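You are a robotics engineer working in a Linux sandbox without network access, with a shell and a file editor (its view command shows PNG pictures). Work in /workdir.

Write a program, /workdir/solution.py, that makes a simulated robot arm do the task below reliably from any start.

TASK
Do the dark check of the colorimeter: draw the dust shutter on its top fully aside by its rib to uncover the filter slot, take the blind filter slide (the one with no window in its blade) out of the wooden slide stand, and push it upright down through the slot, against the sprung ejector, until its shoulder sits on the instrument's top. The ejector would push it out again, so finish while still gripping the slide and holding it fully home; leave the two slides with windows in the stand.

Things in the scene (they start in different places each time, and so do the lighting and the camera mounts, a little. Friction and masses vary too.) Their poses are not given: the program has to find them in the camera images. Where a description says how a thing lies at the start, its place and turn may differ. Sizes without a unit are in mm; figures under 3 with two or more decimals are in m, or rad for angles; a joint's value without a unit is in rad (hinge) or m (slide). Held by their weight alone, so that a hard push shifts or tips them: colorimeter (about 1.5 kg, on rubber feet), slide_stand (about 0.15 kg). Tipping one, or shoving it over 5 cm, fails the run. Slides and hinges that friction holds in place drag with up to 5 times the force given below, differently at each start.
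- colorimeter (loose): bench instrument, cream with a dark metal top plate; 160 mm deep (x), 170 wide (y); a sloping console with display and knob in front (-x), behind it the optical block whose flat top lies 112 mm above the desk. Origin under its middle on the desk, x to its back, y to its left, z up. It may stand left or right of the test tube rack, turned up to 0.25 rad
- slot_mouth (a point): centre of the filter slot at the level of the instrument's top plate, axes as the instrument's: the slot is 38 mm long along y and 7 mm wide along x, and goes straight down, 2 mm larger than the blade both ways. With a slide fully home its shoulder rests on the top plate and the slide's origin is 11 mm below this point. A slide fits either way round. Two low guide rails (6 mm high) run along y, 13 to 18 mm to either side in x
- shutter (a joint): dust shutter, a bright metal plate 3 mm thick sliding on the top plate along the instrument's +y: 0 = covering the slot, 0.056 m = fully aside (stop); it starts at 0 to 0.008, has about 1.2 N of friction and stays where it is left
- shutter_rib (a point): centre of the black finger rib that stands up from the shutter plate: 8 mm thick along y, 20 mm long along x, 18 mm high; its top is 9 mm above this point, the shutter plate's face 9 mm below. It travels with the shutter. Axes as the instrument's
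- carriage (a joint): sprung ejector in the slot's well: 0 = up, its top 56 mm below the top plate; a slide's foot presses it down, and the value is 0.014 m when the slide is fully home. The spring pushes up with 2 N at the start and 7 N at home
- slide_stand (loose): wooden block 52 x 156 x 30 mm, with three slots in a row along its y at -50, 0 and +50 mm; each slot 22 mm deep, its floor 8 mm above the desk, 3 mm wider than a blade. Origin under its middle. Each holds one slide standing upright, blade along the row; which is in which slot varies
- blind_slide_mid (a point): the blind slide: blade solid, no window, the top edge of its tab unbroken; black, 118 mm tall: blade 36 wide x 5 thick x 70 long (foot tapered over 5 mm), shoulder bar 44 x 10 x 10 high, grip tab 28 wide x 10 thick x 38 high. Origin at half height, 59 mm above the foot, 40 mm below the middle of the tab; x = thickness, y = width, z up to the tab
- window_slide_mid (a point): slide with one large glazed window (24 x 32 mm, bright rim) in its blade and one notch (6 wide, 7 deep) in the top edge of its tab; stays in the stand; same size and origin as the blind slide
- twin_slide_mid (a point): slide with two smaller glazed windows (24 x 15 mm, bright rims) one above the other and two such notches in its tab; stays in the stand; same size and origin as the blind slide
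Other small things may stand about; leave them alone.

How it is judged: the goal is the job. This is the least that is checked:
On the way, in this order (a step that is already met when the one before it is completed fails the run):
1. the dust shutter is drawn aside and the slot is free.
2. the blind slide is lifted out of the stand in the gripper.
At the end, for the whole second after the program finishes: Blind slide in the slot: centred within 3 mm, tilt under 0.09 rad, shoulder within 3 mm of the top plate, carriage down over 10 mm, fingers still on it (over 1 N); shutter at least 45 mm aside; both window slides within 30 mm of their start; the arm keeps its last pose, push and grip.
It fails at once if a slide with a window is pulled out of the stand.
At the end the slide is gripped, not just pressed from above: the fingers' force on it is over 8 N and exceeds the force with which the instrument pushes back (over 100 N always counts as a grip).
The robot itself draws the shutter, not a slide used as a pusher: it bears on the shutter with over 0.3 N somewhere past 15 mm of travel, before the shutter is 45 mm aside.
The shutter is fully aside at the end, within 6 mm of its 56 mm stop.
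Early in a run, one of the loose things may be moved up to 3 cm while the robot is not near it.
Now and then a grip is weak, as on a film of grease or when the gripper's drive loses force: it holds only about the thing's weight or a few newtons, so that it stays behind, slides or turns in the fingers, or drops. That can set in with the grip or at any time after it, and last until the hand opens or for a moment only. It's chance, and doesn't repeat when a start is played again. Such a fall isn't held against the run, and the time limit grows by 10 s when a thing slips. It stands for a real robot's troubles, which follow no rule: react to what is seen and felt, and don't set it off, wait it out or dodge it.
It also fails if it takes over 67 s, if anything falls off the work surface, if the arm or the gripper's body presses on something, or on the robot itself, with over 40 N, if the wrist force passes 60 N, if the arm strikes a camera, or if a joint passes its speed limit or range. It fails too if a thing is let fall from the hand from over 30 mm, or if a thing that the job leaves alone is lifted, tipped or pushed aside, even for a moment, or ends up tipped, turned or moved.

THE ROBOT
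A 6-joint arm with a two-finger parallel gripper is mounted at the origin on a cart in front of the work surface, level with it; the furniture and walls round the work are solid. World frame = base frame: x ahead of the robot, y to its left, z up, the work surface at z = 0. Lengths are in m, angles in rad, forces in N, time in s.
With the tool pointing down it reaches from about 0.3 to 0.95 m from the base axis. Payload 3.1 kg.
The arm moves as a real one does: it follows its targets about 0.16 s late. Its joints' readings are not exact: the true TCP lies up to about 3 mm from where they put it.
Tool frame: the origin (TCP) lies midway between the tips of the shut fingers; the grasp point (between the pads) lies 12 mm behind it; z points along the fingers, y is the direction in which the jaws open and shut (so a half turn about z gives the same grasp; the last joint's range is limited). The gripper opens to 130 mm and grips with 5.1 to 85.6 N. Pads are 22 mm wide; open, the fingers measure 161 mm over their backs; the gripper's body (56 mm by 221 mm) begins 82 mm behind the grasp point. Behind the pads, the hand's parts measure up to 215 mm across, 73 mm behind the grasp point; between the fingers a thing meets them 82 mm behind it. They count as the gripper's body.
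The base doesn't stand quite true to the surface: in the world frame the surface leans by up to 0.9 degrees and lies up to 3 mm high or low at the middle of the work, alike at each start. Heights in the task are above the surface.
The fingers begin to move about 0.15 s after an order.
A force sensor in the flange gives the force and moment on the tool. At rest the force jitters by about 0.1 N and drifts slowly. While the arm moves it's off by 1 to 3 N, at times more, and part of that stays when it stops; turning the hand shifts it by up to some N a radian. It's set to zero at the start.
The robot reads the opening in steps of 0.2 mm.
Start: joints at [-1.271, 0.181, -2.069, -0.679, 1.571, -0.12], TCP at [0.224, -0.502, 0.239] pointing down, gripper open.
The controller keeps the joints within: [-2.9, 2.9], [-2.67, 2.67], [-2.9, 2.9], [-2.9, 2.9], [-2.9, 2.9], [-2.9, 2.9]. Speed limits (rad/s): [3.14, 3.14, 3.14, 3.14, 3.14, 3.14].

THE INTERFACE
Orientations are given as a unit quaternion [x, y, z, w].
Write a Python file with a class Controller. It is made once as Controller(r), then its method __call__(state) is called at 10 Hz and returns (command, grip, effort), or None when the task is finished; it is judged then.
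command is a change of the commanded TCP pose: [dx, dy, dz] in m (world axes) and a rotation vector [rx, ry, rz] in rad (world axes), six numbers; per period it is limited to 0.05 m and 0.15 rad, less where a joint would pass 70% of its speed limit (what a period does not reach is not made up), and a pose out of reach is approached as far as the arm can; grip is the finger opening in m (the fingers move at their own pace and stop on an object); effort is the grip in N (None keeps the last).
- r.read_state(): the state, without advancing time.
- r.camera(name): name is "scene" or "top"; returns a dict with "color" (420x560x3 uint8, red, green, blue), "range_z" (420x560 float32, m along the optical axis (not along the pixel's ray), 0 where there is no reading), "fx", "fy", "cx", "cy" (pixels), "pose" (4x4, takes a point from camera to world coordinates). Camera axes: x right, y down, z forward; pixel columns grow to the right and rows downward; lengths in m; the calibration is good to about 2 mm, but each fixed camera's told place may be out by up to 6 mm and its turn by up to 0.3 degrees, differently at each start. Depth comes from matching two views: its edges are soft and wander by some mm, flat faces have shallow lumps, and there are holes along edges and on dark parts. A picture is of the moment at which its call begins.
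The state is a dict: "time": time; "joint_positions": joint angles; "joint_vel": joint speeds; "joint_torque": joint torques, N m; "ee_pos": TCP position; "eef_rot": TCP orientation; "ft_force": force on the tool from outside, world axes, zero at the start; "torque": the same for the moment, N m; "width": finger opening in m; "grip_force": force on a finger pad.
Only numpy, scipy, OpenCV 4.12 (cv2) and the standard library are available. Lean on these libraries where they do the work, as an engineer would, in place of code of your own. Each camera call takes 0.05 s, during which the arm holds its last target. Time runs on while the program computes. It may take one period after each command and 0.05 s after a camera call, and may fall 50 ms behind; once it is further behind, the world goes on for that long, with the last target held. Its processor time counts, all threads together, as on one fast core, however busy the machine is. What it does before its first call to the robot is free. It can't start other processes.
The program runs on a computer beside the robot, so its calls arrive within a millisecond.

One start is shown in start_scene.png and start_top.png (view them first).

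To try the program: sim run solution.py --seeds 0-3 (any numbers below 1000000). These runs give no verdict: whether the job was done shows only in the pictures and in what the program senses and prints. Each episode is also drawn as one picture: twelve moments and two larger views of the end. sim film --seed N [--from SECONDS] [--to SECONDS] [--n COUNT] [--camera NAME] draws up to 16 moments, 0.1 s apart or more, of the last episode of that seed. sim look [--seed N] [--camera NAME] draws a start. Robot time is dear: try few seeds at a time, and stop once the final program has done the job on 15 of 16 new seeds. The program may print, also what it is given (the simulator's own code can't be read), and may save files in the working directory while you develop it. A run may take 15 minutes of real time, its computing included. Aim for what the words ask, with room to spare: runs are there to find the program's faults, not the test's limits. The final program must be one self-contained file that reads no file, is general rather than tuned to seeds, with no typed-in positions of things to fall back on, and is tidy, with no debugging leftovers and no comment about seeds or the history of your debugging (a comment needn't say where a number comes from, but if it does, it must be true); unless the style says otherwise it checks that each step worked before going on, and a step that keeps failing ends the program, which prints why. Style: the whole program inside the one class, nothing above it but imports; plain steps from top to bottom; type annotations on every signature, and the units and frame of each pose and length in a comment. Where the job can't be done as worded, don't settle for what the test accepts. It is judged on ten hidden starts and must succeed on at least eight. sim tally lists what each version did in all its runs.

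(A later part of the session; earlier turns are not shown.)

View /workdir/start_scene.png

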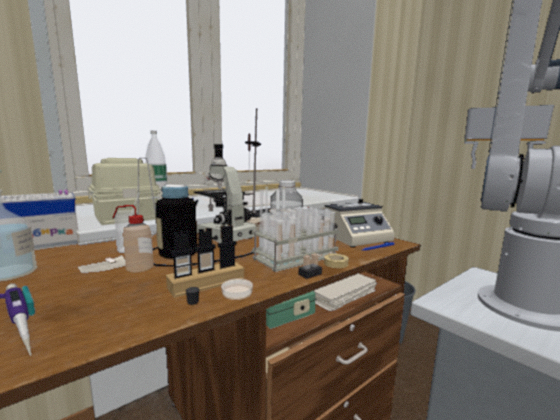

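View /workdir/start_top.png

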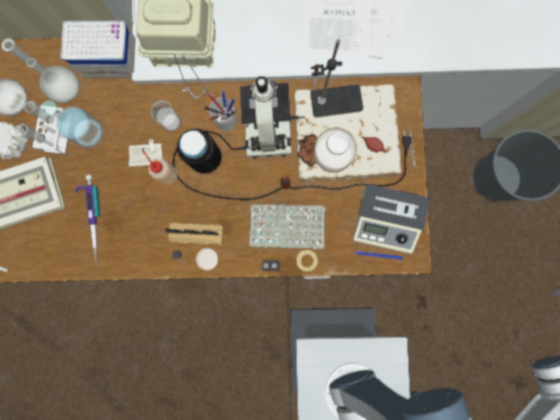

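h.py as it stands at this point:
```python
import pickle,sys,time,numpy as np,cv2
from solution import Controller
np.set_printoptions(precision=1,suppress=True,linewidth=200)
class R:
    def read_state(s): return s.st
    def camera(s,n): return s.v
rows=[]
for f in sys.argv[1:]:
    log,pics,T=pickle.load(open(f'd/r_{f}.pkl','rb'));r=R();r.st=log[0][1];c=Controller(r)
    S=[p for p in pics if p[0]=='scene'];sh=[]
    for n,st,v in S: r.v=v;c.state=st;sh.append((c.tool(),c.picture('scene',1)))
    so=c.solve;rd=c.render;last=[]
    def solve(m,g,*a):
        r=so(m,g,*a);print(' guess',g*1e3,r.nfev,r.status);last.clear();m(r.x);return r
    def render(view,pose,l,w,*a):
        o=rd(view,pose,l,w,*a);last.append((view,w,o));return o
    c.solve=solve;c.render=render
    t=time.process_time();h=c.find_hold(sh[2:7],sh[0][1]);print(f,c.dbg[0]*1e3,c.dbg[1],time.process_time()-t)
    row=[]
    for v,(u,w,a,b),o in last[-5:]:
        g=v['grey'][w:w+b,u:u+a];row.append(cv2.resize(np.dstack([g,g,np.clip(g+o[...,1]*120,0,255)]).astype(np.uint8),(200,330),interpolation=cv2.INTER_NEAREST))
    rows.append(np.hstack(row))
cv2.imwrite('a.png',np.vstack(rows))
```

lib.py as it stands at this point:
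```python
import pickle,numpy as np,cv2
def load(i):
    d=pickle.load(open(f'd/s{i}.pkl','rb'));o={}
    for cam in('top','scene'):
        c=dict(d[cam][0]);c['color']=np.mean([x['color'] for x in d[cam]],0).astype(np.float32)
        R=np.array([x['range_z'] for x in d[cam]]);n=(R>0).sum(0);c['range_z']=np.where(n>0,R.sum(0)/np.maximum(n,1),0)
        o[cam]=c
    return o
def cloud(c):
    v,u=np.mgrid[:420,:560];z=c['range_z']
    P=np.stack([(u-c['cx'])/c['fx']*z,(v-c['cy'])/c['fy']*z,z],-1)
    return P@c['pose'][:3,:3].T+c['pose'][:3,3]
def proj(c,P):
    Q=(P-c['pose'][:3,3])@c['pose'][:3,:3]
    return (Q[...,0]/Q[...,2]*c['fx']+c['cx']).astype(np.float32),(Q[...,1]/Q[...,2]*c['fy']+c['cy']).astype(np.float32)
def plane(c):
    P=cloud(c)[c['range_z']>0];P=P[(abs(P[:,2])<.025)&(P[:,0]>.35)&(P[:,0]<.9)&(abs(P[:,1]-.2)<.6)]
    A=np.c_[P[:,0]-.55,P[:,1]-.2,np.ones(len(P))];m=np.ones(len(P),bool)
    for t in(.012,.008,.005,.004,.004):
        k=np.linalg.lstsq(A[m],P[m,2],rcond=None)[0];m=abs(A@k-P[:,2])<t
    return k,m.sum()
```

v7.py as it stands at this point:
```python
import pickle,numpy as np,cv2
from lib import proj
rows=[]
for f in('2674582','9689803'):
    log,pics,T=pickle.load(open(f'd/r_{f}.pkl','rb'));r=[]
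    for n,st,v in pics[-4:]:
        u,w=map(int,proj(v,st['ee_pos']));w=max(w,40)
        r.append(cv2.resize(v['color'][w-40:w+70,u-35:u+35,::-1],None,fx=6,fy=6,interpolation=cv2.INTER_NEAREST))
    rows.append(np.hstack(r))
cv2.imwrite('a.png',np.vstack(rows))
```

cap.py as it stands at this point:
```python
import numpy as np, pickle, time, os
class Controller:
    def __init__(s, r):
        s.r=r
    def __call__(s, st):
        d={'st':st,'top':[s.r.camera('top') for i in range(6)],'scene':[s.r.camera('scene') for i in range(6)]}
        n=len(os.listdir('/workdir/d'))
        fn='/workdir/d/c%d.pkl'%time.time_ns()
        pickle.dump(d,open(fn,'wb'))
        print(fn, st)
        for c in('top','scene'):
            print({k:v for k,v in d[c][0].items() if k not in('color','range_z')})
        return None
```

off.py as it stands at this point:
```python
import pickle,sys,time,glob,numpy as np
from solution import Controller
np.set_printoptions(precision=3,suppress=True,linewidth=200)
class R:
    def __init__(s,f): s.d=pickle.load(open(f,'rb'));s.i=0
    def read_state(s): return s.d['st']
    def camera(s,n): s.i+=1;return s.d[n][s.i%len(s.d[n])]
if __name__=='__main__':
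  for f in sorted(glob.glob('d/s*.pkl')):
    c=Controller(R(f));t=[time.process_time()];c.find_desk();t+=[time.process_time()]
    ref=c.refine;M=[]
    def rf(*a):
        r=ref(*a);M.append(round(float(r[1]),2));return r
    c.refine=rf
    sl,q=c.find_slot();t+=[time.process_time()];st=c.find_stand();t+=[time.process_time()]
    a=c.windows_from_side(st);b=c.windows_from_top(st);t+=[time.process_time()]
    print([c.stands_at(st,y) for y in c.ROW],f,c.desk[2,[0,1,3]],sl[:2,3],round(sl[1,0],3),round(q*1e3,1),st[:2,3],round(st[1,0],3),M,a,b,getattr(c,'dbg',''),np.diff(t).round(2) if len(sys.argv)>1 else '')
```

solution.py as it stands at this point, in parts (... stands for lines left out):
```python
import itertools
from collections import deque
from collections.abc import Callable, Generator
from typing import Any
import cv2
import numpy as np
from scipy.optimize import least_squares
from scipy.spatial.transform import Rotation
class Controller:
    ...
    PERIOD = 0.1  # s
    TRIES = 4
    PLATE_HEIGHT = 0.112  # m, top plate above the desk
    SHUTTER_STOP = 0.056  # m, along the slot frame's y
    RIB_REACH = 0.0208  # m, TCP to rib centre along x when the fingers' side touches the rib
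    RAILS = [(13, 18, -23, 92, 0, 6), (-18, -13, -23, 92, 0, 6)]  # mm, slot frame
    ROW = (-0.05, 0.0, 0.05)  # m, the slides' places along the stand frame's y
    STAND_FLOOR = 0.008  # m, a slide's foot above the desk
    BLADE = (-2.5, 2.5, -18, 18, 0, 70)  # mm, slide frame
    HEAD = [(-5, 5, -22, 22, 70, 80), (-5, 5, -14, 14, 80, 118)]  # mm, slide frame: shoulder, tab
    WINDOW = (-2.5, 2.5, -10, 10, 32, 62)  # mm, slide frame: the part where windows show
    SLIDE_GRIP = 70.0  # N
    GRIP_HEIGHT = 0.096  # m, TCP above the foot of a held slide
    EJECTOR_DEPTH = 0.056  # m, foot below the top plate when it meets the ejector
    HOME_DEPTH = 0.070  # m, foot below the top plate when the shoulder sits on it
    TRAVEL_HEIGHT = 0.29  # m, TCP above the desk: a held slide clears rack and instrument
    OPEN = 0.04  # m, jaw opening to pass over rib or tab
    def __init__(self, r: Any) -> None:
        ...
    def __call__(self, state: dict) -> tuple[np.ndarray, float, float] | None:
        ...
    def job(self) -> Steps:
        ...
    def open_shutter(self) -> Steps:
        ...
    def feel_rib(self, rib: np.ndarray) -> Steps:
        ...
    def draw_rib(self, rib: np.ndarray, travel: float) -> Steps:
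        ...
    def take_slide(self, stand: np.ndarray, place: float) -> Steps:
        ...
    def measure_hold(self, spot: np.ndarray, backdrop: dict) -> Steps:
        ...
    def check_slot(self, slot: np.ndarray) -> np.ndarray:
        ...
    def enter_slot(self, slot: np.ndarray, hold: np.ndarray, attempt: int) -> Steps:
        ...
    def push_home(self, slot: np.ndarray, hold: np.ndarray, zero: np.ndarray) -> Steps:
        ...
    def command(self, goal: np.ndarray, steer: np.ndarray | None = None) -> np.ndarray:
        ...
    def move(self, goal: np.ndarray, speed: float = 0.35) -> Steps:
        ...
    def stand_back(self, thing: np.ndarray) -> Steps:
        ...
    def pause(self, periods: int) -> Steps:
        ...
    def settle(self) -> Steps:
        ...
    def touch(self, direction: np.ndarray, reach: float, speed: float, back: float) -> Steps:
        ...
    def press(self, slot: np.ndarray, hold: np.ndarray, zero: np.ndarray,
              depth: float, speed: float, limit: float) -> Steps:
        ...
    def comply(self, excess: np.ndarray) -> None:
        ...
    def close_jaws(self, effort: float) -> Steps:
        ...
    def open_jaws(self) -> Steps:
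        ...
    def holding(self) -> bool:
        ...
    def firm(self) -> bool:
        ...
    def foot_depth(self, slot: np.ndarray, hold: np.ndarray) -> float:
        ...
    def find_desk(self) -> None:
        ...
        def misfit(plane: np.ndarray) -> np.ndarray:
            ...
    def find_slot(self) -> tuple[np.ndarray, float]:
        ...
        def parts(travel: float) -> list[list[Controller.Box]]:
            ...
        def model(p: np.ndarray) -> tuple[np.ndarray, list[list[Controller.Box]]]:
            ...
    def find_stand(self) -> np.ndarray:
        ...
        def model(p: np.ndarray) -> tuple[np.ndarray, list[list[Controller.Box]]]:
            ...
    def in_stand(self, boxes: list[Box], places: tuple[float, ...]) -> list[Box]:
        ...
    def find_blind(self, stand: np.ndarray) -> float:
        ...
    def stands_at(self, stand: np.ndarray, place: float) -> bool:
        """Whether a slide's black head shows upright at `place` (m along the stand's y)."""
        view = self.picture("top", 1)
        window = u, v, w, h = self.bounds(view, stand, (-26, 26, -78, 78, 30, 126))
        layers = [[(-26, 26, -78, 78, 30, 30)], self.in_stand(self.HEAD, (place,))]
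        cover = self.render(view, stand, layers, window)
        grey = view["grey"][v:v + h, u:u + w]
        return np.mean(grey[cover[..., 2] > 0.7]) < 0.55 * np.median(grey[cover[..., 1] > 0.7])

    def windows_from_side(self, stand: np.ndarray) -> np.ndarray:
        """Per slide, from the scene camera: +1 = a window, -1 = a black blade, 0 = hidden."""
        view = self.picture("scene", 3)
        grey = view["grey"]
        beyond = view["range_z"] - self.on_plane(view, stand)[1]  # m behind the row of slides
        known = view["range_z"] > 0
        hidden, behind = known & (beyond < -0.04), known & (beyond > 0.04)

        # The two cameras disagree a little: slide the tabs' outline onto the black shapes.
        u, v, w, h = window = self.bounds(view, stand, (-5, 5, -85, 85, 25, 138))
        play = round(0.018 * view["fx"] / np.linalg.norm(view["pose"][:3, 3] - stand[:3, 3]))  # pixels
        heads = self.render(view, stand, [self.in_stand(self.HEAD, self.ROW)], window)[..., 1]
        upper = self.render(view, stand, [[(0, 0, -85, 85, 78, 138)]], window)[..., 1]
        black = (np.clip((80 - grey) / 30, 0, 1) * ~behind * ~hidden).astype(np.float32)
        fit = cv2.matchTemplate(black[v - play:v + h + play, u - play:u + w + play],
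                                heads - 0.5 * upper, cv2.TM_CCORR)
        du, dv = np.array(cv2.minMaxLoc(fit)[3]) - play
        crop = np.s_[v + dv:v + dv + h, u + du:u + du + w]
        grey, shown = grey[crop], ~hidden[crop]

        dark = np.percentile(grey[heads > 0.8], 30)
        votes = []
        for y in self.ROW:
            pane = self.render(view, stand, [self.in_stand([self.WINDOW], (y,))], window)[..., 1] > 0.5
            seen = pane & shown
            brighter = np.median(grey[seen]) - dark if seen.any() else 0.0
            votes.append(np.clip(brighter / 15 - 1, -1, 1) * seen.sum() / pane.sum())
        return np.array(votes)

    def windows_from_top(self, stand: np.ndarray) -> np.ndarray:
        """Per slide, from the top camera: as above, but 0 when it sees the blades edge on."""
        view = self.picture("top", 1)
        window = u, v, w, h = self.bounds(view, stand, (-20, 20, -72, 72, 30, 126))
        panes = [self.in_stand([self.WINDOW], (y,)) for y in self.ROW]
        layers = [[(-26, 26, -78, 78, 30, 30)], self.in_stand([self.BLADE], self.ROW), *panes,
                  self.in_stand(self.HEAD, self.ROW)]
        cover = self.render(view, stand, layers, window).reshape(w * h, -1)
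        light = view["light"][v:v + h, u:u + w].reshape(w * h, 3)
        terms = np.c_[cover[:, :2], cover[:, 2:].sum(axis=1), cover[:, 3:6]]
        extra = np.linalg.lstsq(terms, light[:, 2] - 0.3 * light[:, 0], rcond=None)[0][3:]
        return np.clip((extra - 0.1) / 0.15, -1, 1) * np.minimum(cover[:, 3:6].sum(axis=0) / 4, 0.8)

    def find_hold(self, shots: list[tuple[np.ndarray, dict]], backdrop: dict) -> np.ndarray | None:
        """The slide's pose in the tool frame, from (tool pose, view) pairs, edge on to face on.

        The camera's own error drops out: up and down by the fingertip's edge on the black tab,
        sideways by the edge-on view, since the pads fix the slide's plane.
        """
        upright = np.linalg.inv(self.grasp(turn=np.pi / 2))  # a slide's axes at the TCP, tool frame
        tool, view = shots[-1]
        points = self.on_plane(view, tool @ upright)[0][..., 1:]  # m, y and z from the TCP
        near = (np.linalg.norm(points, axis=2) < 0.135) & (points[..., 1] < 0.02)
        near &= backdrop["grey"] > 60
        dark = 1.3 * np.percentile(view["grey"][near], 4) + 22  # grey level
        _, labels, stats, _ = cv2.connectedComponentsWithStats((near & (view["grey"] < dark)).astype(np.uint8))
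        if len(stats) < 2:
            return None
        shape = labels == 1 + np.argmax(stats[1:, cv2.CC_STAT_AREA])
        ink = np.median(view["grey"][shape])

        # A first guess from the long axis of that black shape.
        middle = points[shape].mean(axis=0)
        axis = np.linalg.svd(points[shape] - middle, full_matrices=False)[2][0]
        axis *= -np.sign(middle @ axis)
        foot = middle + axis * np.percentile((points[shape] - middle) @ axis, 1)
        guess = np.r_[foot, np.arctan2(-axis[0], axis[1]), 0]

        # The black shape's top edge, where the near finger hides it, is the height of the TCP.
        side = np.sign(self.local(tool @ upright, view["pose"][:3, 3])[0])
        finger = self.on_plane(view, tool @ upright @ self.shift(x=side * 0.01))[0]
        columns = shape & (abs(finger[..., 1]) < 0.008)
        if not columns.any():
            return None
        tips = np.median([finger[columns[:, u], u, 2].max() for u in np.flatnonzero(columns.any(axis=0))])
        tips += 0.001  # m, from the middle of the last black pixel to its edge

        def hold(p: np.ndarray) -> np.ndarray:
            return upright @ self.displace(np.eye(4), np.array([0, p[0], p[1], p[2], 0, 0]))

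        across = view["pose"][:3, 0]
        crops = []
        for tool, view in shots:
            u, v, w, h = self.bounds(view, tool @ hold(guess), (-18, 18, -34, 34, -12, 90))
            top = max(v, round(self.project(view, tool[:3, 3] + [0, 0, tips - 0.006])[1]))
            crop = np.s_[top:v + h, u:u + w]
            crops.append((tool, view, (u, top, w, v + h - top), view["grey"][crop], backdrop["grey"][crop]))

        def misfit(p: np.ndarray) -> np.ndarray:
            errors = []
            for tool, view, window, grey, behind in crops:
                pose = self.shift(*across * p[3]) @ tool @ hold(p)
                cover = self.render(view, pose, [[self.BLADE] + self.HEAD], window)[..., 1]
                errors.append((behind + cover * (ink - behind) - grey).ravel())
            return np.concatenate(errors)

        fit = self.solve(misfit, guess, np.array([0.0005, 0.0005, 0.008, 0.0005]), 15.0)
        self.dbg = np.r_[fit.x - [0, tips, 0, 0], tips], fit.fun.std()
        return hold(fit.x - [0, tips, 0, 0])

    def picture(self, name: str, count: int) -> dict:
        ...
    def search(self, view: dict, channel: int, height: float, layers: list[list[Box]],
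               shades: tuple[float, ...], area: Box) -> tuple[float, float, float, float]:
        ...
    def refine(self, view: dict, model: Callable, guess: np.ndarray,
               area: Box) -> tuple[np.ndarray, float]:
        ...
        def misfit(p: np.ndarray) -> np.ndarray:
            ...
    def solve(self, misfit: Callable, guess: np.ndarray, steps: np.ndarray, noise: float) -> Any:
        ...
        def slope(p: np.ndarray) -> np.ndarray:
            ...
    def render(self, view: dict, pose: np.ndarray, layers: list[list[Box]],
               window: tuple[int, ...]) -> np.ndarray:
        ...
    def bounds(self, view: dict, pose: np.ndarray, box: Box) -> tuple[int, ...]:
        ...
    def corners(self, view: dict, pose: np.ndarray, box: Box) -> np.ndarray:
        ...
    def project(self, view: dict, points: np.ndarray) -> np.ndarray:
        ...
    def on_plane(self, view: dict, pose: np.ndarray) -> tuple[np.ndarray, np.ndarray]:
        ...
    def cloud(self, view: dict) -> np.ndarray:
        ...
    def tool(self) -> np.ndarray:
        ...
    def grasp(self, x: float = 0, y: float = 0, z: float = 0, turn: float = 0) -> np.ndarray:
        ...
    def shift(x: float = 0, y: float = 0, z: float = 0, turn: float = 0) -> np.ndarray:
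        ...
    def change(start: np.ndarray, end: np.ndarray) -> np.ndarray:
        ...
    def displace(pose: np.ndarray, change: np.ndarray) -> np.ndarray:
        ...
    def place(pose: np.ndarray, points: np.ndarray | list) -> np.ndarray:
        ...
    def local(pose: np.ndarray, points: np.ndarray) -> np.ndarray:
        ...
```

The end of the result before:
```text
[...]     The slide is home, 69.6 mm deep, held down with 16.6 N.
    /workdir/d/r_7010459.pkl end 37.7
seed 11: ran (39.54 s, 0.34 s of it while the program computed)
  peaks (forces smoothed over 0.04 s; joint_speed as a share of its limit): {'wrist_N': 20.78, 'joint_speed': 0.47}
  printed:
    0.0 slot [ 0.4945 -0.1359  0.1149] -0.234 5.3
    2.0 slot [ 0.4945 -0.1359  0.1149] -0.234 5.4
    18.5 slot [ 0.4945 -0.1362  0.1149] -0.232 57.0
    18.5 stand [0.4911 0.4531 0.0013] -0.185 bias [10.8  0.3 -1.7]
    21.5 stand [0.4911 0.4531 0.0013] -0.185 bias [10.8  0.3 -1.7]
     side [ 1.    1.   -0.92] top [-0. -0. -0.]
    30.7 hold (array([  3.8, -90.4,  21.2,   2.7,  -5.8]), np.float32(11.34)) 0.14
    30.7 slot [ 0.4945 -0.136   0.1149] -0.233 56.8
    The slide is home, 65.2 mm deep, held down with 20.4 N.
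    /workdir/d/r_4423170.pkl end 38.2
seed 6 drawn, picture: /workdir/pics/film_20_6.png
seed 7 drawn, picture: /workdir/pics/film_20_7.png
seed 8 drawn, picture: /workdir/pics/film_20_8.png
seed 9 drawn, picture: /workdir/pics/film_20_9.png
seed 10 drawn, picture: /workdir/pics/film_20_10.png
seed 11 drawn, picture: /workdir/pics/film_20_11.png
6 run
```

```bash
cd /workdir; sed -i 's/(200,330)/(200,260)/' h.py; python3 h.py 8313231 4423170 4372045; cat > v7.py <<'E'
import pickle,numpy as np,cv2
from lib import proj
r=[]
for f in('8313231','9216876','4967496','4372045','7010459','4423170'):
    log,pics,T=pickle.load(open(f'd/r_{f}.pkl','rb'))
    n,st,v=[p for p in pics if p[0]=='scene'][-1]
    u,w=map(int,proj(v,st['ee_pos']))
    r.append(cv2.resize(v['color'][w-20:w+45,u-16:u+16,::-1],None,fx=10,fy=10,interpolation=cv2.INTER_NEAREST))
cv2.imwrite('b.png',np.hstack(r))
E
python3 v7.py
```

View /workdir/b.png

View /workdir/pics/film_20_9.png

```text
 guess [  3.1 -89.5 -29.4   0. ] 15 0
8313231 [ -0.  -85.3   3.3  -3.6  -5. ] 6.3963137 0.12862711399999993
 guess [ -0.  -94.2 -18.7   0. ] 15 0
4423170 [  3.8 -90.4  21.2   2.7  -5.8] 11.339959 0.1538405220000001
 guess [ -6.2 -96.9  -1.8   0. ] 15 0
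4372045 [ -3.3 -93.2  10.9   3.   -5.9] 9.603448 0.12848459099999987
```

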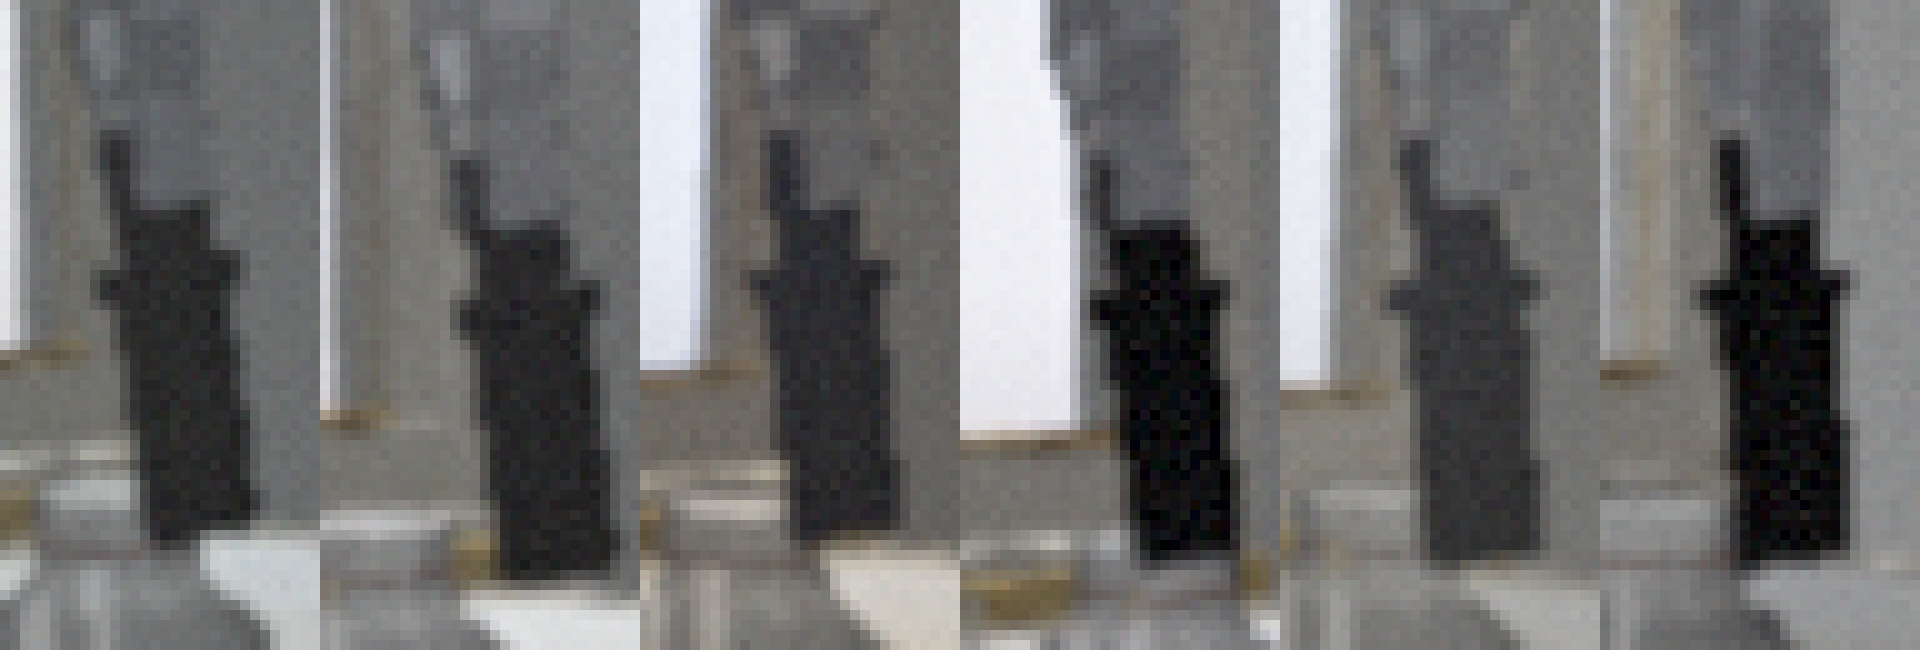

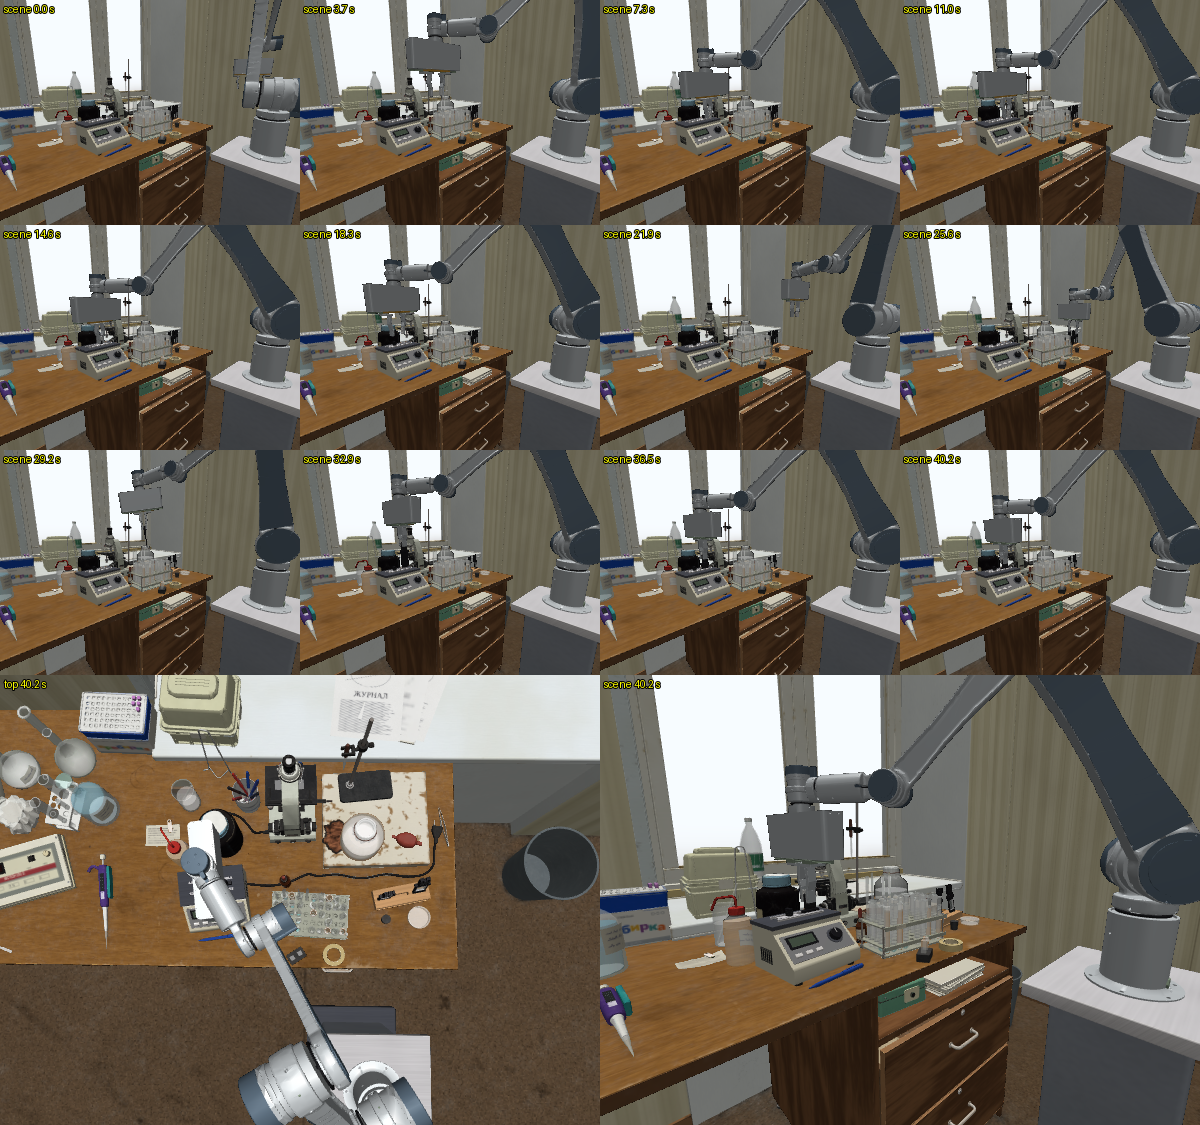

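```bash
cd /workdir; python3 - <<'E'
s=open('solution.py').read()
a=s.index("        # The black shape's top edge");b=s.index("        def hold(p")
s=s[:a]+'''        # Where the near finger starts to hide the black tab is the height of the TCP.
        side = np.sign(self.local(tool @ upright, view["pose"][:3, 3])[0])
        y, z = np.mgrid[-0.003:0.003:3j, -0.016:0.022:39j]  # m from the TCP, on the finger's face
        pixels = self.project(view, self.place(tool @ upright, np.dstack([0 * y + 0.01 * side, y, z])))
        line = cv2.remap(view["grey"], pixels.astype(np.float32), None, cv2.INTER_LINEAR).mean(axis=0)
        tips = z[0, 0] + 0.001 * (np.sum(line < (ink + line[-6:].mean()) / 2) - 0.5)  # m

'''+s[b:]
open('solution.py','w').write(s)
E
python3 h.py 8313231 9216876 4967496 4372045 7010459 4423170 | grep -v guess; echo true 94.0 96.3 95.1 96.7 98.5 95.2
cat > cap.py <<'E'
import pickle,time
class Controller:
    def __init__(s, r): s.r=r
    def __call__(s, st):
        d={'st':st,'top':[s.r.camera('top')],'scene':[s.r.camera('scene') for i in range(3)]}
        fn='/workdir/d/c%d.pkl'%time.time_ns();pickle.dump(d,open(fn,'wb'));print(fn)
E
sim run cap.py --seeds 100-139 > cap.log; python3 - <<'E'
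import re,os
for s,f in re.findall(r'seed (\d+): ran.*?(/workdir/d/c\d+.pkl)',open('/workdir/cap.log').read(),re.S): os.rename(f,f'/workdir/d/s{s}.pkl')
E
sed -i 's/print(\[c.stands_at(st,y) for y in c.ROW\],f,c.desk\[2,\[0,1,3\]\],/print(sum(c.stands_at(st,y) for y in c.ROW),f,c.desk[2,:2],/; s/,a,b,getattr/,a.round(1),b.round(1),np.diff(np.sort(a+b))[0].round(1),getattr/' off.py; python3 off.py
```

```text
8313231 [  0.1 -92.9   6.9  -3.6   2.5] 6.51764 0.0822969549999999
9216876 [ -2.4 -94.4   0.1   4.7  -4.5] 6.697231 0.078763951
4967496 [  2.5 -92.9 -13.8   3.7   1.5] 6.150163 0.07586070400000011
4372045 [ -3.5 -95.4   5.    2.9  -3.5] 9.679784 0.09007645999999991
7010459 [  1.2 -97.2   9.2   2.6  -0.5] 6.300455 0.08874387599999989
4423170 [  3.8 -91.7  21.2   2.7  -4.5] 11.339959 0.1394379590000001
true 94.0 96.3 95.1 96.7 98.5 95.2
3 d/s0.pkl [-0.011 -0.002] [ 0.497 -0.141] -0.241 6.1 [0.472 0.463] 0.113 [0.97, 0.96] [ 1. -1.  1.] [ 0.5 -0.5  0.5] 3.0  
3 d/s1.pkl [-0.013  0.001] [0.556 0.393] 0.221 4.8 [ 0.472 -0.029] -0.047 [0.96, 0.97] [-1.   1.   0.4] [-0.2  0.2  0.2] 1.9  
1 d/s100.pkl [-0.013 -0.006] [ 0.512 -0.18 ] -0.23 8.2 [0.447 0.416] 0.202 [0.96, 0.95] [ 1.  1. -1.] [ 0.8  0.8 -0.8] 3.6  
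3 d/s101.pkl [-0.008 -0.003] [0.515 0.447] 0.044 1.1 [ 0.528 -0.111] -0.064 [0.96, 0.92] [ 1. -1.  1.] [ 0.8 -0.8  0.8] 3.6  
3 d/s102.pkl [-0.009 -0.001] [ 0.517 -0.17 ] -0.101 5.8 [0.485 0.409] 0.03 [0.96, 0.96] [ 1. -1.  1.] [ 0.1 -0.1  0.1] 2.2  
3 d/s103.pkl [-0.008  0.003] [0.52  0.443] 0.182 6.6 [ 0.492 -0.122] 0.087 [0.97, 0.96] [ 1.  1. -1.] [ 0. -0. -0.] 2.0  
3 d/s104.pkl [-0.015 -0.003] [ 0.484 -0.173] -0.187 6.1 [0.463 0.486] -0.042 [0.96, 0.98] [ 1.  1. -1.] [ 0.1  0.1 -0.2] 2.2  
3 d/s105.pkl [-0.01   0.002] [ 0.525 -0.157] -0.002 7.5 [0.493 0.459] 0.014 [0.96, 0.95] [ 1.  1. -1.] [ 0.6  0.6 -0.6] 3.2  
3 d/s106.pkl [-0.011 -0.003] [0.493 0.413] -0.019 3.7 [ 0.468 -0.114] -0.153 [0.97, 0.96] [-1.  1.  1.] [-0.8  0.8  0.8] 3.6  
3 d/s107.pkl [-0.011 -0.006] [ 0.506 -0.133] 0.115 5.1 [0.565 0.401] 0.25 [0.97, 0.91] [ 1.  1. -1.] [ 0.8  0.8 -0.7] 3.5  
3 d/s108.pkl [-0.013 -0.005] [ 0.499 -0.161] -0.074 1.3 [0.522 0.397] 0.195 [0.96, 0.92] [ 1.  1. -1.] [ 0.8  0.8 -0.8] 3.6  
3 d/s109.pkl [-0.011 -0.007] [0.503 0.448] -0.085 5.9 [ 0.506 -0.139] 0.012 [0.97, 0.93] [ 1.   1.  -0.5] [ 0.8  0.8 -0.8] 3.1  
3 d/s110.pkl [-0.016 -0.004] [0.494 0.474] 0.006 6.6 [ 0.514 -0.079] 0.107 [0.96, 0.98] [1.  1.  0.9] [ 0.7  0.7 -0.7] 1.5  
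3 d/s111.pkl [-0.011 -0.005] [ 0.535 -0.122] 0.078 7.8 [0.564 0.422] 0.229 [0.96, 0.89] [ 1.  -0.9  1. ] [ 0.8 -0.7  0.8] 3.4  
3 d/s112.pkl [-0.005 -0.   ] [ 0.506 -0.102] -0.238 1.9 [0.474 0.484] -0.117 [0.97, 0.94] [1.  1.  0.6] [-0. -0. -0.] 0.4  
3 d/s113.pkl [-0.009 -0.001] [ 0.5   -0.168] 0.061 9.0 [0.547 0.439] -0.167 [0.98, 0.92] [-1.  1.  1.] [-0.3  0.3  0.3] 2.6  
3 d/s114.pkl [-0.012 -0.006] [0.532 0.425] 0.102 3.8 [ 0.525 -0.133] 0.012 [0.97, 0.97] [ 1. -1.  1.] [ 0.8 -0.8  0.8] 3.6  
3 d/s115.pkl [-0.011 -0.004] [0.512 0.398] 0.16 7.7 [ 0.482 -0.084] -0.044 [0.96, 0.96] [ 1. -1.  1.] [ 0.7 -0.7  0.6] 3.3  
2 d/s116.pkl [-0.013 -0.001] [ 0.517 -0.106] 0.22 2.8 [0.566 0.44 ] 0.022 [0.96, 0.9] [ 1. -1.  1.] [ 0.8 -0.8  0.8] 3.6  
3 d/s117.pkl [-0.015 -0.002] [ 0.535 -0.1  ] -0.074 6.3 [0.467 0.512] -0.058 [0.96, 0.96] [-1.  1.  1.] [-0. -0. -0.] 2.0  
3 d/s118.pkl [-0.01  -0.004] [0.51  0.444] -0.145 4.8 [ 0.529 -0.091] 0.214 [0.97, 0.97] [ 1. -1.  1.] [-0. -0. -0.] 2.0  
3 d/s119.pkl [-0.014  0.   ] [ 0.495 -0.115] -0.181 6.1 [0.502 0.41 ] -0.247 [0.97, 0.94] [-1.  1.  1.] [-0. -0. -0.] 2.0  
3 d/s120.pkl [-0.01  -0.006] [ 0.541 -0.13 ] 0.076 4.5 [0.548 0.453] -0.071 [0.97, 0.94] [ 1. -1.  1.] [ 0.8 -0.8  0.8] 3.6  
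3 d/s121.pkl [-0.009 -0.006] [ 0.512 -0.172] 0.039 6.9 [0.528 0.397] -0.061 [0.96, 0.92] [ 1.  -0.9  1. ] [ 0.8 -0.8  0.8] 3.5  
3 d/s122.pkl [-0.016 -0.001] [ 0.511 -0.105] -0.151 3.5 [0.538 0.416] -0.217 [0.97, 0.93] [-1.  1.  1.] [-0.8  0.8  0.8] 3.6  
3 d/s123.pkl [-0.009  0.001] [0.499 0.472] -0.155 4.0 [ 0.527 -0.139] -0.103 [0.97, 0.9] [ 1. -1.  1.] [ 0.8 -0.7  0.8] 3.5  
3 d/s124.pkl [-0.007 -0.001] [0.511 0.385] 0.12 4.3 [ 0.52  -0.138] 0.046 [0.97, 0.95] [ 1.  1. -1.] [ 0.6  0.7 -0.6] 3.2  
3 d/s125.pkl [-0.014 -0.001] [ 0.476 -0.149] -0.159 0.5 [0.552 0.435] 0.18 [0.97, 0.94] [-1.  1.  1.] [-0.8  0.8  0.8] 3.6  
3 d/s126.pkl [-0.013 -0.003] [ 0.521 -0.129] 0.239 8.1 [0.449 0.494] 0.212 [0.97, 0.95] [-0.9  1.   1. ] [-0.7  0.6  0.7] 3.3  
3 d/s127.pkl [-0.006 -0.002] [ 0.522 -0.097] 0.204 7.5 [0.469 0.505] 0.154 [0.97, 0.97] [ 1. -1.  1.] [ 0.7 -0.6  0.6] 3.2  
3 d/s128.pkl [-0.012 -0.   ] [0.501 0.469] -0.055 4.4 [ 0.544 -0.089] 0.168 [0.96, 0.92] [-1.   1.   0.1] [-0.6  0.6  0.6] 2.4  
3 d/s129.pkl [-0.013 -0.004] [0.529 0.43 ] 0.198 8.2 [ 0.495 -0.112] -0.063 [0.97, 0.95] [ 1. -1.  1.] [ 0.8 -0.8  0.8] 3.6  
3 d/s130.pkl [-0.011  0.004] [0.483 0.368] -0.04 5.0 [ 0.562 -0.13 ] 0.002 [0.96, 0.86] [-1.   1.   0.8] [-0.8  0.8  0.8] 3.4  
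3 d/s131.pkl [-0.01 -0.  ] [ 0.488 -0.154] -0.169 5.6 [0.518 0.461] 0.04 [0.96, 0.95] [ 1.  -0.9  1. ] [ 0.8 -0.8  0.8] 3.5  
3 d/s132.pkl [-0.008 -0.002] [0.546 0.456] 0.192 2.5 [ 0.497 -0.104] 0.221 [0.96, 0.96] [-0.9  1.   1. ] [-0. -0. -0.] 1.9  
3 d/s133.pkl [-0.012 -0.003] [ 0.52  -0.148] 0.034 2.1 [0.537 0.463] 0.175 [0.95, 0.95] [-1.  1.  1.] [-0.7  0.8  0.8] 3.5  
3 d/s134.pkl [-0.01  -0.007] [0.545 0.421] 0.136 4.1 [ 0.519 -0.134] 0.08 [0.97, 0.96] [ 1.  1. -1.] [ 0.3  0.3 -0.3] 2.6  
3 d/s135.pkl [-0.013 -0.003] [ 0.534 -0.141] 0.245 2.9 [0.484 0.392] 0.006 [0.96, 0.96] [ 1.  1. -1.] [ 0.5  0.6 -0.6] 3.1  
3 d/s136.pkl [-0.008  0.   ] [ 0.5   -0.136] -0.063 6.5 [0.541 0.416] -0.139 [0.97, 0.94] [ 1.   1.  -0.9] [ 0.5  0.5 -0.5] 3.0  
3 d/s137.pkl [-0.013  0.001] [ 0.506 -0.137] 0.058 4.6 [0.533 0.408] -0.085 [0.96, 0.89] [-1.  1.  1.] [-0.8  0.8  0.8] 3.6  
3 d/s138.pkl [-0.009 -0.004] [ 0.525 -0.121] 0.221 1.7 [0.506 0.446] -0.164 [0.96, 0.98] [ 1.  -0.9  1. ] [-0. -0. -0.] 1.9  
3 d/s139.pkl [-0.011 -0.005] [ 0.494 -0.165] -0.212 2.6 [0.504 0.487] -0.134 [0.96, 0.95] [-1.  1.  1.] [-0. -0. -0.] 2.0  
3 d/s2.pkl [-0.009 -0.001] [ 0.481 -0.162] -0.204 7.9 [0.54  0.417] -0.221 [0.97, 0.92] [ 1. -1.  1.] [ 0.3 -0.4  0.3] 2.6  
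3 d/s3.pkl [-0.011 -0.006] [0.515 0.449] 0.04 1.8 [ 0.529 -0.06 ] -0.168 [0.96, 0.95] [-1.  1. -0.] [-0.8  0.8  0.8] 2.6  
3 d/s4.pkl [-0.012 -0.   ] [ 0.509 -0.131] -0.213 5.7 [0.479 0.495] -0.166 [0.97, 0.97] [ 1. -1.  1.] [-0. -0. -0.] 2.0  
3 d/s5.pkl [-0.012 -0.003] [0.506 0.473] -0.111 6.9 [ 0.543 -0.099] -0.221 [0.97, 0.91] [ 1.  1. -0.] [ 0.8  0.8 -0.8] 2.6
```

```bash
cd /workdir; cat > v8.py <<'E'
from off import *
import cv2
rows=[]
for n in(112,110,109,100):
    c=Controller(R(f'd/s{n}.pkl'));c.find_desk();st=c.find_stand();r=[]
    for cam in('scene','top'):
        v=c.picture(cam,3);u,w,a,b=c.bounds(v,st,(-30,30,-100,100,0,140))
        I=cv2.resize((255*v['light'][w:w+b,u:u+a,::-1]**.35).astype(np.uint8),None,fx=6,fy=6,interpolation=cv2.INTER_NEAREST)
        for bx in c.in_stand([c.WINDOW]+c.HEAD,c.ROW):
            cv2.polylines(I,[cv2.convexHull(((c.corners(v,st,bx)-(u,w)+.5)*6).astype(np.int32))],True,(0,0,255))
        r.append(cv2.resize(I,(560,340)))
        if cam=='scene':
            be=(v['range_z']-c.on_plane(v,st)[1])[w:w+b,u:u+a];D=cv2.applyColorMap(np.clip(be/.16*255+128,0,255).astype(np.uint8),cv2.COLORMAP_JET);D[v['range_z'][w:w+b,u:u+a]==0]=0
            r.append(cv2.resize(D,(560,340),interpolation=cv2.INTER_NEAREST))
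    rows.append(np.hstack(r))
cv2.imwrite('a.png',np.vstack(rows))
E
python3 v8.py
```

View /workdir/a.png

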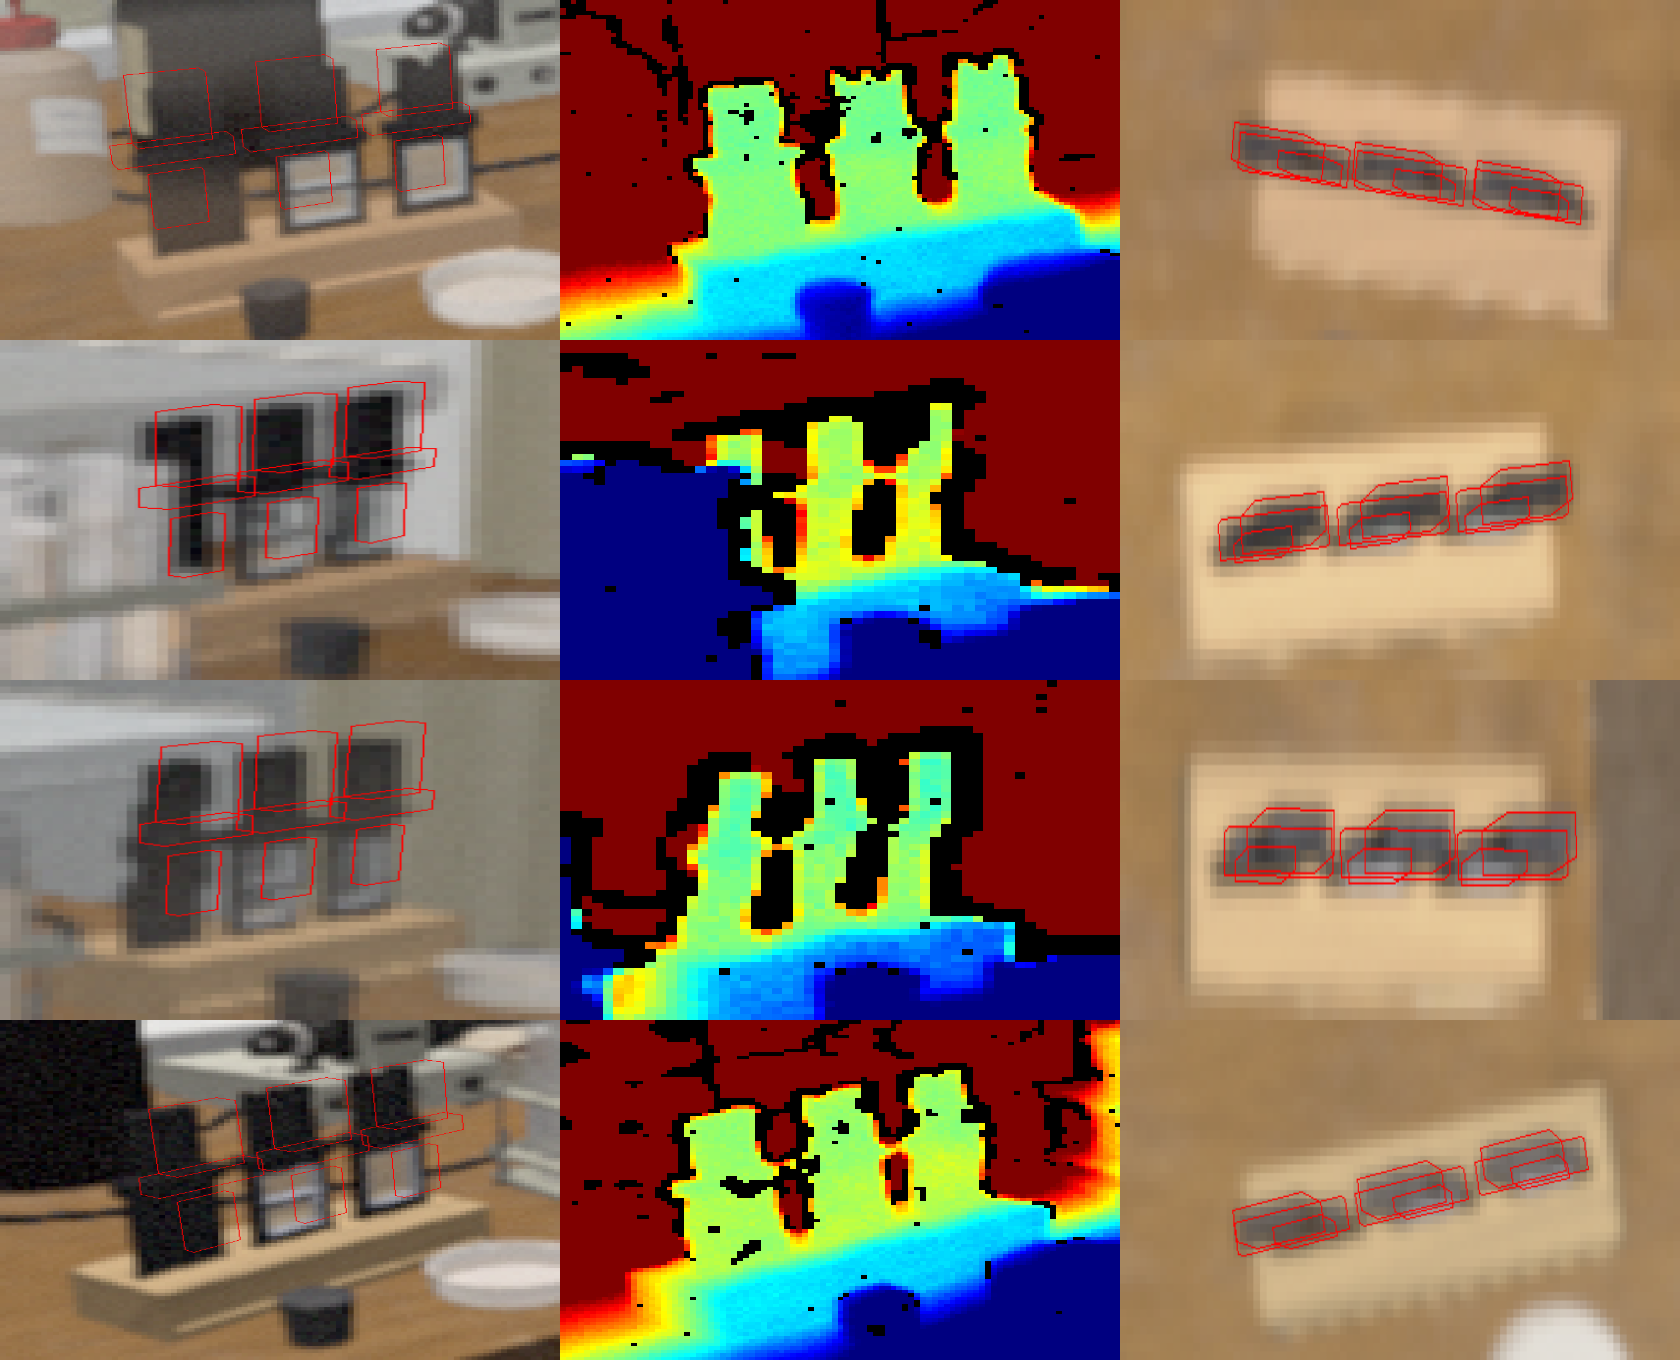

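```bash
cd /workdir; python3 - <<'E'
s=open('solution.py').read()
def rep(a,b):
    global s
    assert s.count(a)==1,(s.count(a),a)
    s=s.replace(a,b)
a=s.index("        dark = np.percentile(grey[heads");b=s.index("    def windows_from_top")
s=s[:a]+'''        ink = np.percentile(grey[heads > 0.8], 30)
        brighter, share = np.zeros(3), np.zeros(3)
        for i, y in enumerate(self.ROW):
            pane = self.render(view, stand, [self.in_stand([self.WINDOW], (y,))], window)[..., 1] > 0.5
            share[i] = shown[pane].mean()
            if share[i] > 0:
                brighter[i] = np.percentile(grey[pane & shown], 30) - ink
        clearest = max(brighter[share > 0.5].max(initial=0), 25)  # grey levels
        return np.clip(3 * brighter / clearest - 1.2, -1, 1) * share

'''+s[b:]
rep('''        grey = view["grey"][v:v + h, u:u + w]
        return np.mean(grey[cover[..., 2] > 0.7]) < 0.55 * np.median(grey[cover[..., 1] > 0.7])
''','''        warmth = view["light"][v:v + h, u:u + w] @ (1, 0, -1)  # high on wood, nil on a slide
        self.dbg = np.median(warmth[cover[..., 2] > 0.7]) / np.median(warmth[cover[..., 1] > 0.7])
        return np.median(warmth[cover[..., 2] > 0.7]) < 0.3 * np.median(warmth[cover[..., 1] > 0.7])
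''')
open('solution.py','w').write(s)
E
python3 off.py | awk '{print $1,$2}{sub(/.*\], */,"");print}' | paste - - | cut -c1-110
cat > v9.py <<'E'
from off import *
class R2:
    def read_state(s): return s.st
    def camera(s,n): return s.v
for f in('8313231','9216876','4967496','4372045','7010459','4423170'):
    log,pics,T=pickle.load(open(f'd/r_{f}.pkl','rb'));r=R2();r.st=log[0][1];c=Controller(r);P=[p[2] for p in pics if p[0]=='top']
    r.v=P[0];c.find_desk();s0=c.find_stand();r.v=P[-1];st=c.find_stand()
    print(f,(st-s0)[:2,3]*1e3,[(bool(c.stands_at(st,y)),round(float(c.dbg),2)) for y in c.ROW])
E
python3 v9.py
```

```text
3 d/s0.pkl	3 d/s0.pkl [-0.011 -0.002] [ 0.497 -0.141] -0.241 6.1 [0.472 0.463] 0.113 [0.97, 0.96] [ 1. -1.  1.
3 d/s1.pkl	3 d/s1.pkl [-0.013  0.001] [0.556 0.393] 0.221 4.8 [ 0.472 -0.029] -0.047 [0.96, 0.97] [-1.   1.   
3 d/s100.pkl	3 d/s100.pkl [-0.013 -0.006] [ 0.512 -0.18 ] -0.23 8.2 [0.447 0.416] 0.202 [0.96, 0.95] [ 1.  1. 
3 d/s101.pkl	3 d/s101.pkl [-0.008 -0.003] [0.515 0.447] 0.044 1.1 [ 0.528 -0.111] -0.064 [0.96, 0.92] [ 1. -1.
3 d/s102.pkl	3 d/s102.pkl [-0.009 -0.001] [ 0.517 -0.17 ] -0.101 5.8 [0.485 0.409] 0.03 [0.96, 0.96] [ 1. -1. 
3 d/s103.pkl	3 d/s103.pkl [-0.008  0.003] [0.52  0.443] 0.182 6.6 [ 0.492 -0.122] 0.087 [0.97, 0.96] [ 1.  1. 
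3 d/s104.pkl	3 d/s104.pkl [-0.015 -0.003] [ 0.484 -0.173] -0.187 6.1 [0.463 0.486] -0.042 [0.96, 0.98] [ 1.  1
3 d/s105.pkl	3 d/s105.pkl [-0.01   0.002] [ 0.525 -0.157] -0.002 7.5 [0.493 0.459] 0.014 [0.96, 0.95] [ 1.  1.
3 d/s106.pkl	3 d/s106.pkl [-0.011 -0.003] [0.493 0.413] -0.019 3.7 [ 0.468 -0.114] -0.153 [0.97, 0.96] [-1.  1
3 d/s107.pkl	3 d/s107.pkl [-0.011 -0.006] [ 0.506 -0.133] 0.115 5.1 [0.565 0.401] 0.25 [0.97, 0.91] [ 1.  1. -
3 d/s108.pkl	3 d/s108.pkl [-0.013 -0.005] [ 0.499 -0.161] -0.074 1.3 [0.522 0.397] 0.195 [0.96, 0.92] [ 1.  1.
3 d/s109.pkl	3 d/s109.pkl [-0.011 -0.007] [0.503 0.448] -0.085 5.9 [ 0.506 -0.139] 0.012 [0.97, 0.93] [ 1.   1
3 d/s110.pkl	3 d/s110.pkl [-0.016 -0.004] [0.494 0.474] 0.006 6.6 [ 0.514 -0.079] 0.107 [0.96, 0.98] [ 1.   1.
3 d/s111.pkl	3 d/s111.pkl [-0.011 -0.005] [ 0.535 -0.122] 0.078 7.8 [0.564 0.422] 0.229 [0.96, 0.89] [ 1. -1. 
3 d/s112.pkl	3 d/s112.pkl [-0.005 -0.   ] [ 0.506 -0.102] -0.238 1.9 [0.474 0.484] -0.117 [0.97, 0.94] [ 1.   
3 d/s113.pkl	3 d/s113.pkl [-0.009 -0.001] [ 0.5   -0.168] 0.061 9.0 [0.547 0.439] -0.167 [0.98, 0.92] [-1.  1.
3 d/s114.pkl	3 d/s114.pkl [-0.012 -0.006] [0.532 0.425] 0.102 3.8 [ 0.525 -0.133] 0.012 [0.97, 0.97] [ 1. -1. 
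3 d/s115.pkl	3 d/s115.pkl [-0.011 -0.004] [0.512 0.398] 0.16 7.7 [ 0.482 -0.084] -0.044 [0.96, 0.96] [ 0.7 -1.
3 d/s116.pkl	3 d/s116.pkl [-0.013 -0.001] [ 0.517 -0.106] 0.22 2.8 [0.566 0.44 ] 0.022 [0.96, 0.9] [ 1.  -1.  
3 d/s117.pkl	3 d/s117.pkl [-0.015 -0.002] [ 0.535 -0.1  ] -0.074 6.3 [0.467 0.512] -0.058 [0.96, 0.96] [-1.  1
3 d/s118.pkl	3 d/s118.pkl [-0.01  -0.004] [0.51  0.444] -0.145 4.8 [ 0.529 -0.091] 0.214 [0.97, 0.97] [ 0.6 -1
3 d/s119.pkl	3 d/s119.pkl [-0.014  0.   ] [ 0.495 -0.115] -0.181 6.1 [0.502 0.41 ] -0.247 [0.97, 0.94] [-1.  1
3 d/s120.pkl	3 d/s120.pkl [-0.01  -0.006] [ 0.541 -0.13 ] 0.076 4.5 [0.548 0.453] -0.071 [0.97, 0.94] [ 1.  -1
3 d/s121.pkl	3 d/s121.pkl [-0.009 -0.006] [ 0.512 -0.172] 0.039 6.9 [0.528 0.397] -0.061 [0.96, 0.92] [ 1.  -1
3 d/s122.pkl	3 d/s122.pkl [-0.016 -0.001] [ 0.511 -0.105] -0.151 3.5 [0.538 0.416] -0.217 [0.97, 0.93] [-1.   
3 d/s123.pkl	3 d/s123.pkl [-0.009  0.001] [0.499 0.472] -0.155 4.0 [ 0.527 -0.139] -0.103 [0.97, 0.9] [ 1. -1.
3 d/s124.pkl	3 d/s124.pkl [-0.007 -0.001] [0.511 0.385] 0.12 4.3 [ 0.52  -0.138] 0.046 [0.97, 0.95] [ 1.  1. -
3 d/s125.pkl	3 d/s125.pkl [-0.014 -0.001] [ 0.476 -0.149] -0.159 0.5 [0.552 0.435] 0.18 [0.97, 0.94] [-1.  1. 
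3 d/s126.pkl	3 d/s126.pkl [-0.013 -0.003] [ 0.521 -0.129] 0.239 8.1 [0.449 0.494] 0.212 [0.97, 0.95] [-1.  1. 
3 d/s127.pkl	3 d/s127.pkl [-0.006 -0.002] [ 0.522 -0.097] 0.204 7.5 [0.469 0.505] 0.154 [0.97, 0.97] [ 1. -1. 
3 d/s128.pkl	3 d/s128.pkl [-0.012 -0.   ] [0.501 0.469] -0.055 4.4 [ 0.544 -0.089] 0.168 [0.96, 0.92] [-1.   1
3 d/s129.pkl	3 d/s129.pkl [-0.013 -0.004] [0.529 0.43 ] 0.198 8.2 [ 0.495 -0.112] -0.063 [0.97, 0.95] [ 1. -1.
3 d/s130.pkl	3 d/s130.pkl [-0.011  0.004] [0.483 0.368] -0.04 5.0 [ 0.562 -0.13 ] 0.002 [0.96, 0.86] [-1.   0.
3 d/s131.pkl	3 d/s131.pkl [-0.01 -0.  ] [ 0.488 -0.154] -0.169 5.6 [0.518 0.461] 0.04 [0.96, 0.95] [ 1. -1.  1
3 d/s132.pkl	3 d/s132.pkl [-0.008 -0.002] [0.546 0.456] 0.192 2.5 [ 0.497 -0.104] 0.221 [0.96, 0.96] [-1.  1. 
3 d/s133.pkl	3 d/s133.pkl [-0.012 -0.003] [ 0.52  -0.148] 0.034 2.1 [0.537 0.463] 0.175 [0.95, 0.95] [-1.  1. 
3 d/s134.pkl	3 d/s134.pkl [-0.01  -0.007] [0.545 0.421] 0.136 4.1 [ 0.519 -0.134] 0.08 [0.97, 0.96] [ 1.  1. -
3 d/s135.pkl	3 d/s135.pkl [-0.013 -0.003] [ 0.534 -0.141] 0.245 2.9 [0.484 0.392] 0.006 [0.96, 0.96] [ 1.  1. 
3 d/s136.pkl	3 d/s136.pkl [-0.008  0.   ] [ 0.5   -0.136] -0.063 6.5 [0.541 0.416] -0.139 [0.97, 0.94] [ 1.  1
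3 d/s137.pkl	3 d/s137.pkl [-0.013  0.001] [ 0.506 -0.137] 0.058 4.6 [0.533 0.408] -0.085 [0.96, 0.89] [-1.   1
3 d/s138.pkl	3 d/s138.pkl [-0.009 -0.004] [ 0.525 -0.121] 0.221 1.7 [0.506 0.446] -0.164 [0.96, 0.98] [ 1.  -1
3 d/s139.pkl	3 d/s139.pkl [-0.011 -0.005] [ 0.494 -0.165] -0.212 2.6 [0.504 0.487] -0.134 [0.96, 0.95] [-1.  1
3 d/s2.pkl	3 d/s2.pkl [-0.009 -0.001] [ 0.481 -0.162] -0.204 7.9 [0.54  0.417] -0.221 [0.97, 0.92] [ 1.  -1.  
3 d/s3.pkl	3 d/s3.pkl [-0.011 -0.006] [0.515 0.449] 0.04 1.8 [ 0.529 -0.06 ] -0.168 [0.96, 0.95] [-1.  1. -0.]
3 d/s4.pkl	3 d/s4.pkl [-0.012 -0.   ] [ 0.509 -0.131] -0.213 5.7 [0.479 0.495] -0.166 [0.97, 0.97] [ 1. -1.  1
3 d/s5.pkl	3 d/s5.pkl [-0.012 -0.003] [0.506 0.473] -0.111 6.9 [ 0.543 -0.099] -0.221 [0.97, 0.91] [ 1.  1. -0
Traceback (most recent call last):
  File "/workdir/v9.py", line 7, in <module>
    r.v=P[0];c.find_desk();s0=c.find_stand();r.v=P[-1];st=c.find_stand()
                                                          ~~~~~~~~~~~~^^
  File "/workdir/solution.py", line 421, in find_stand
    raise RuntimeError("the slide stand is not to be seen")
RuntimeError: the slide stand is not to be seen
```

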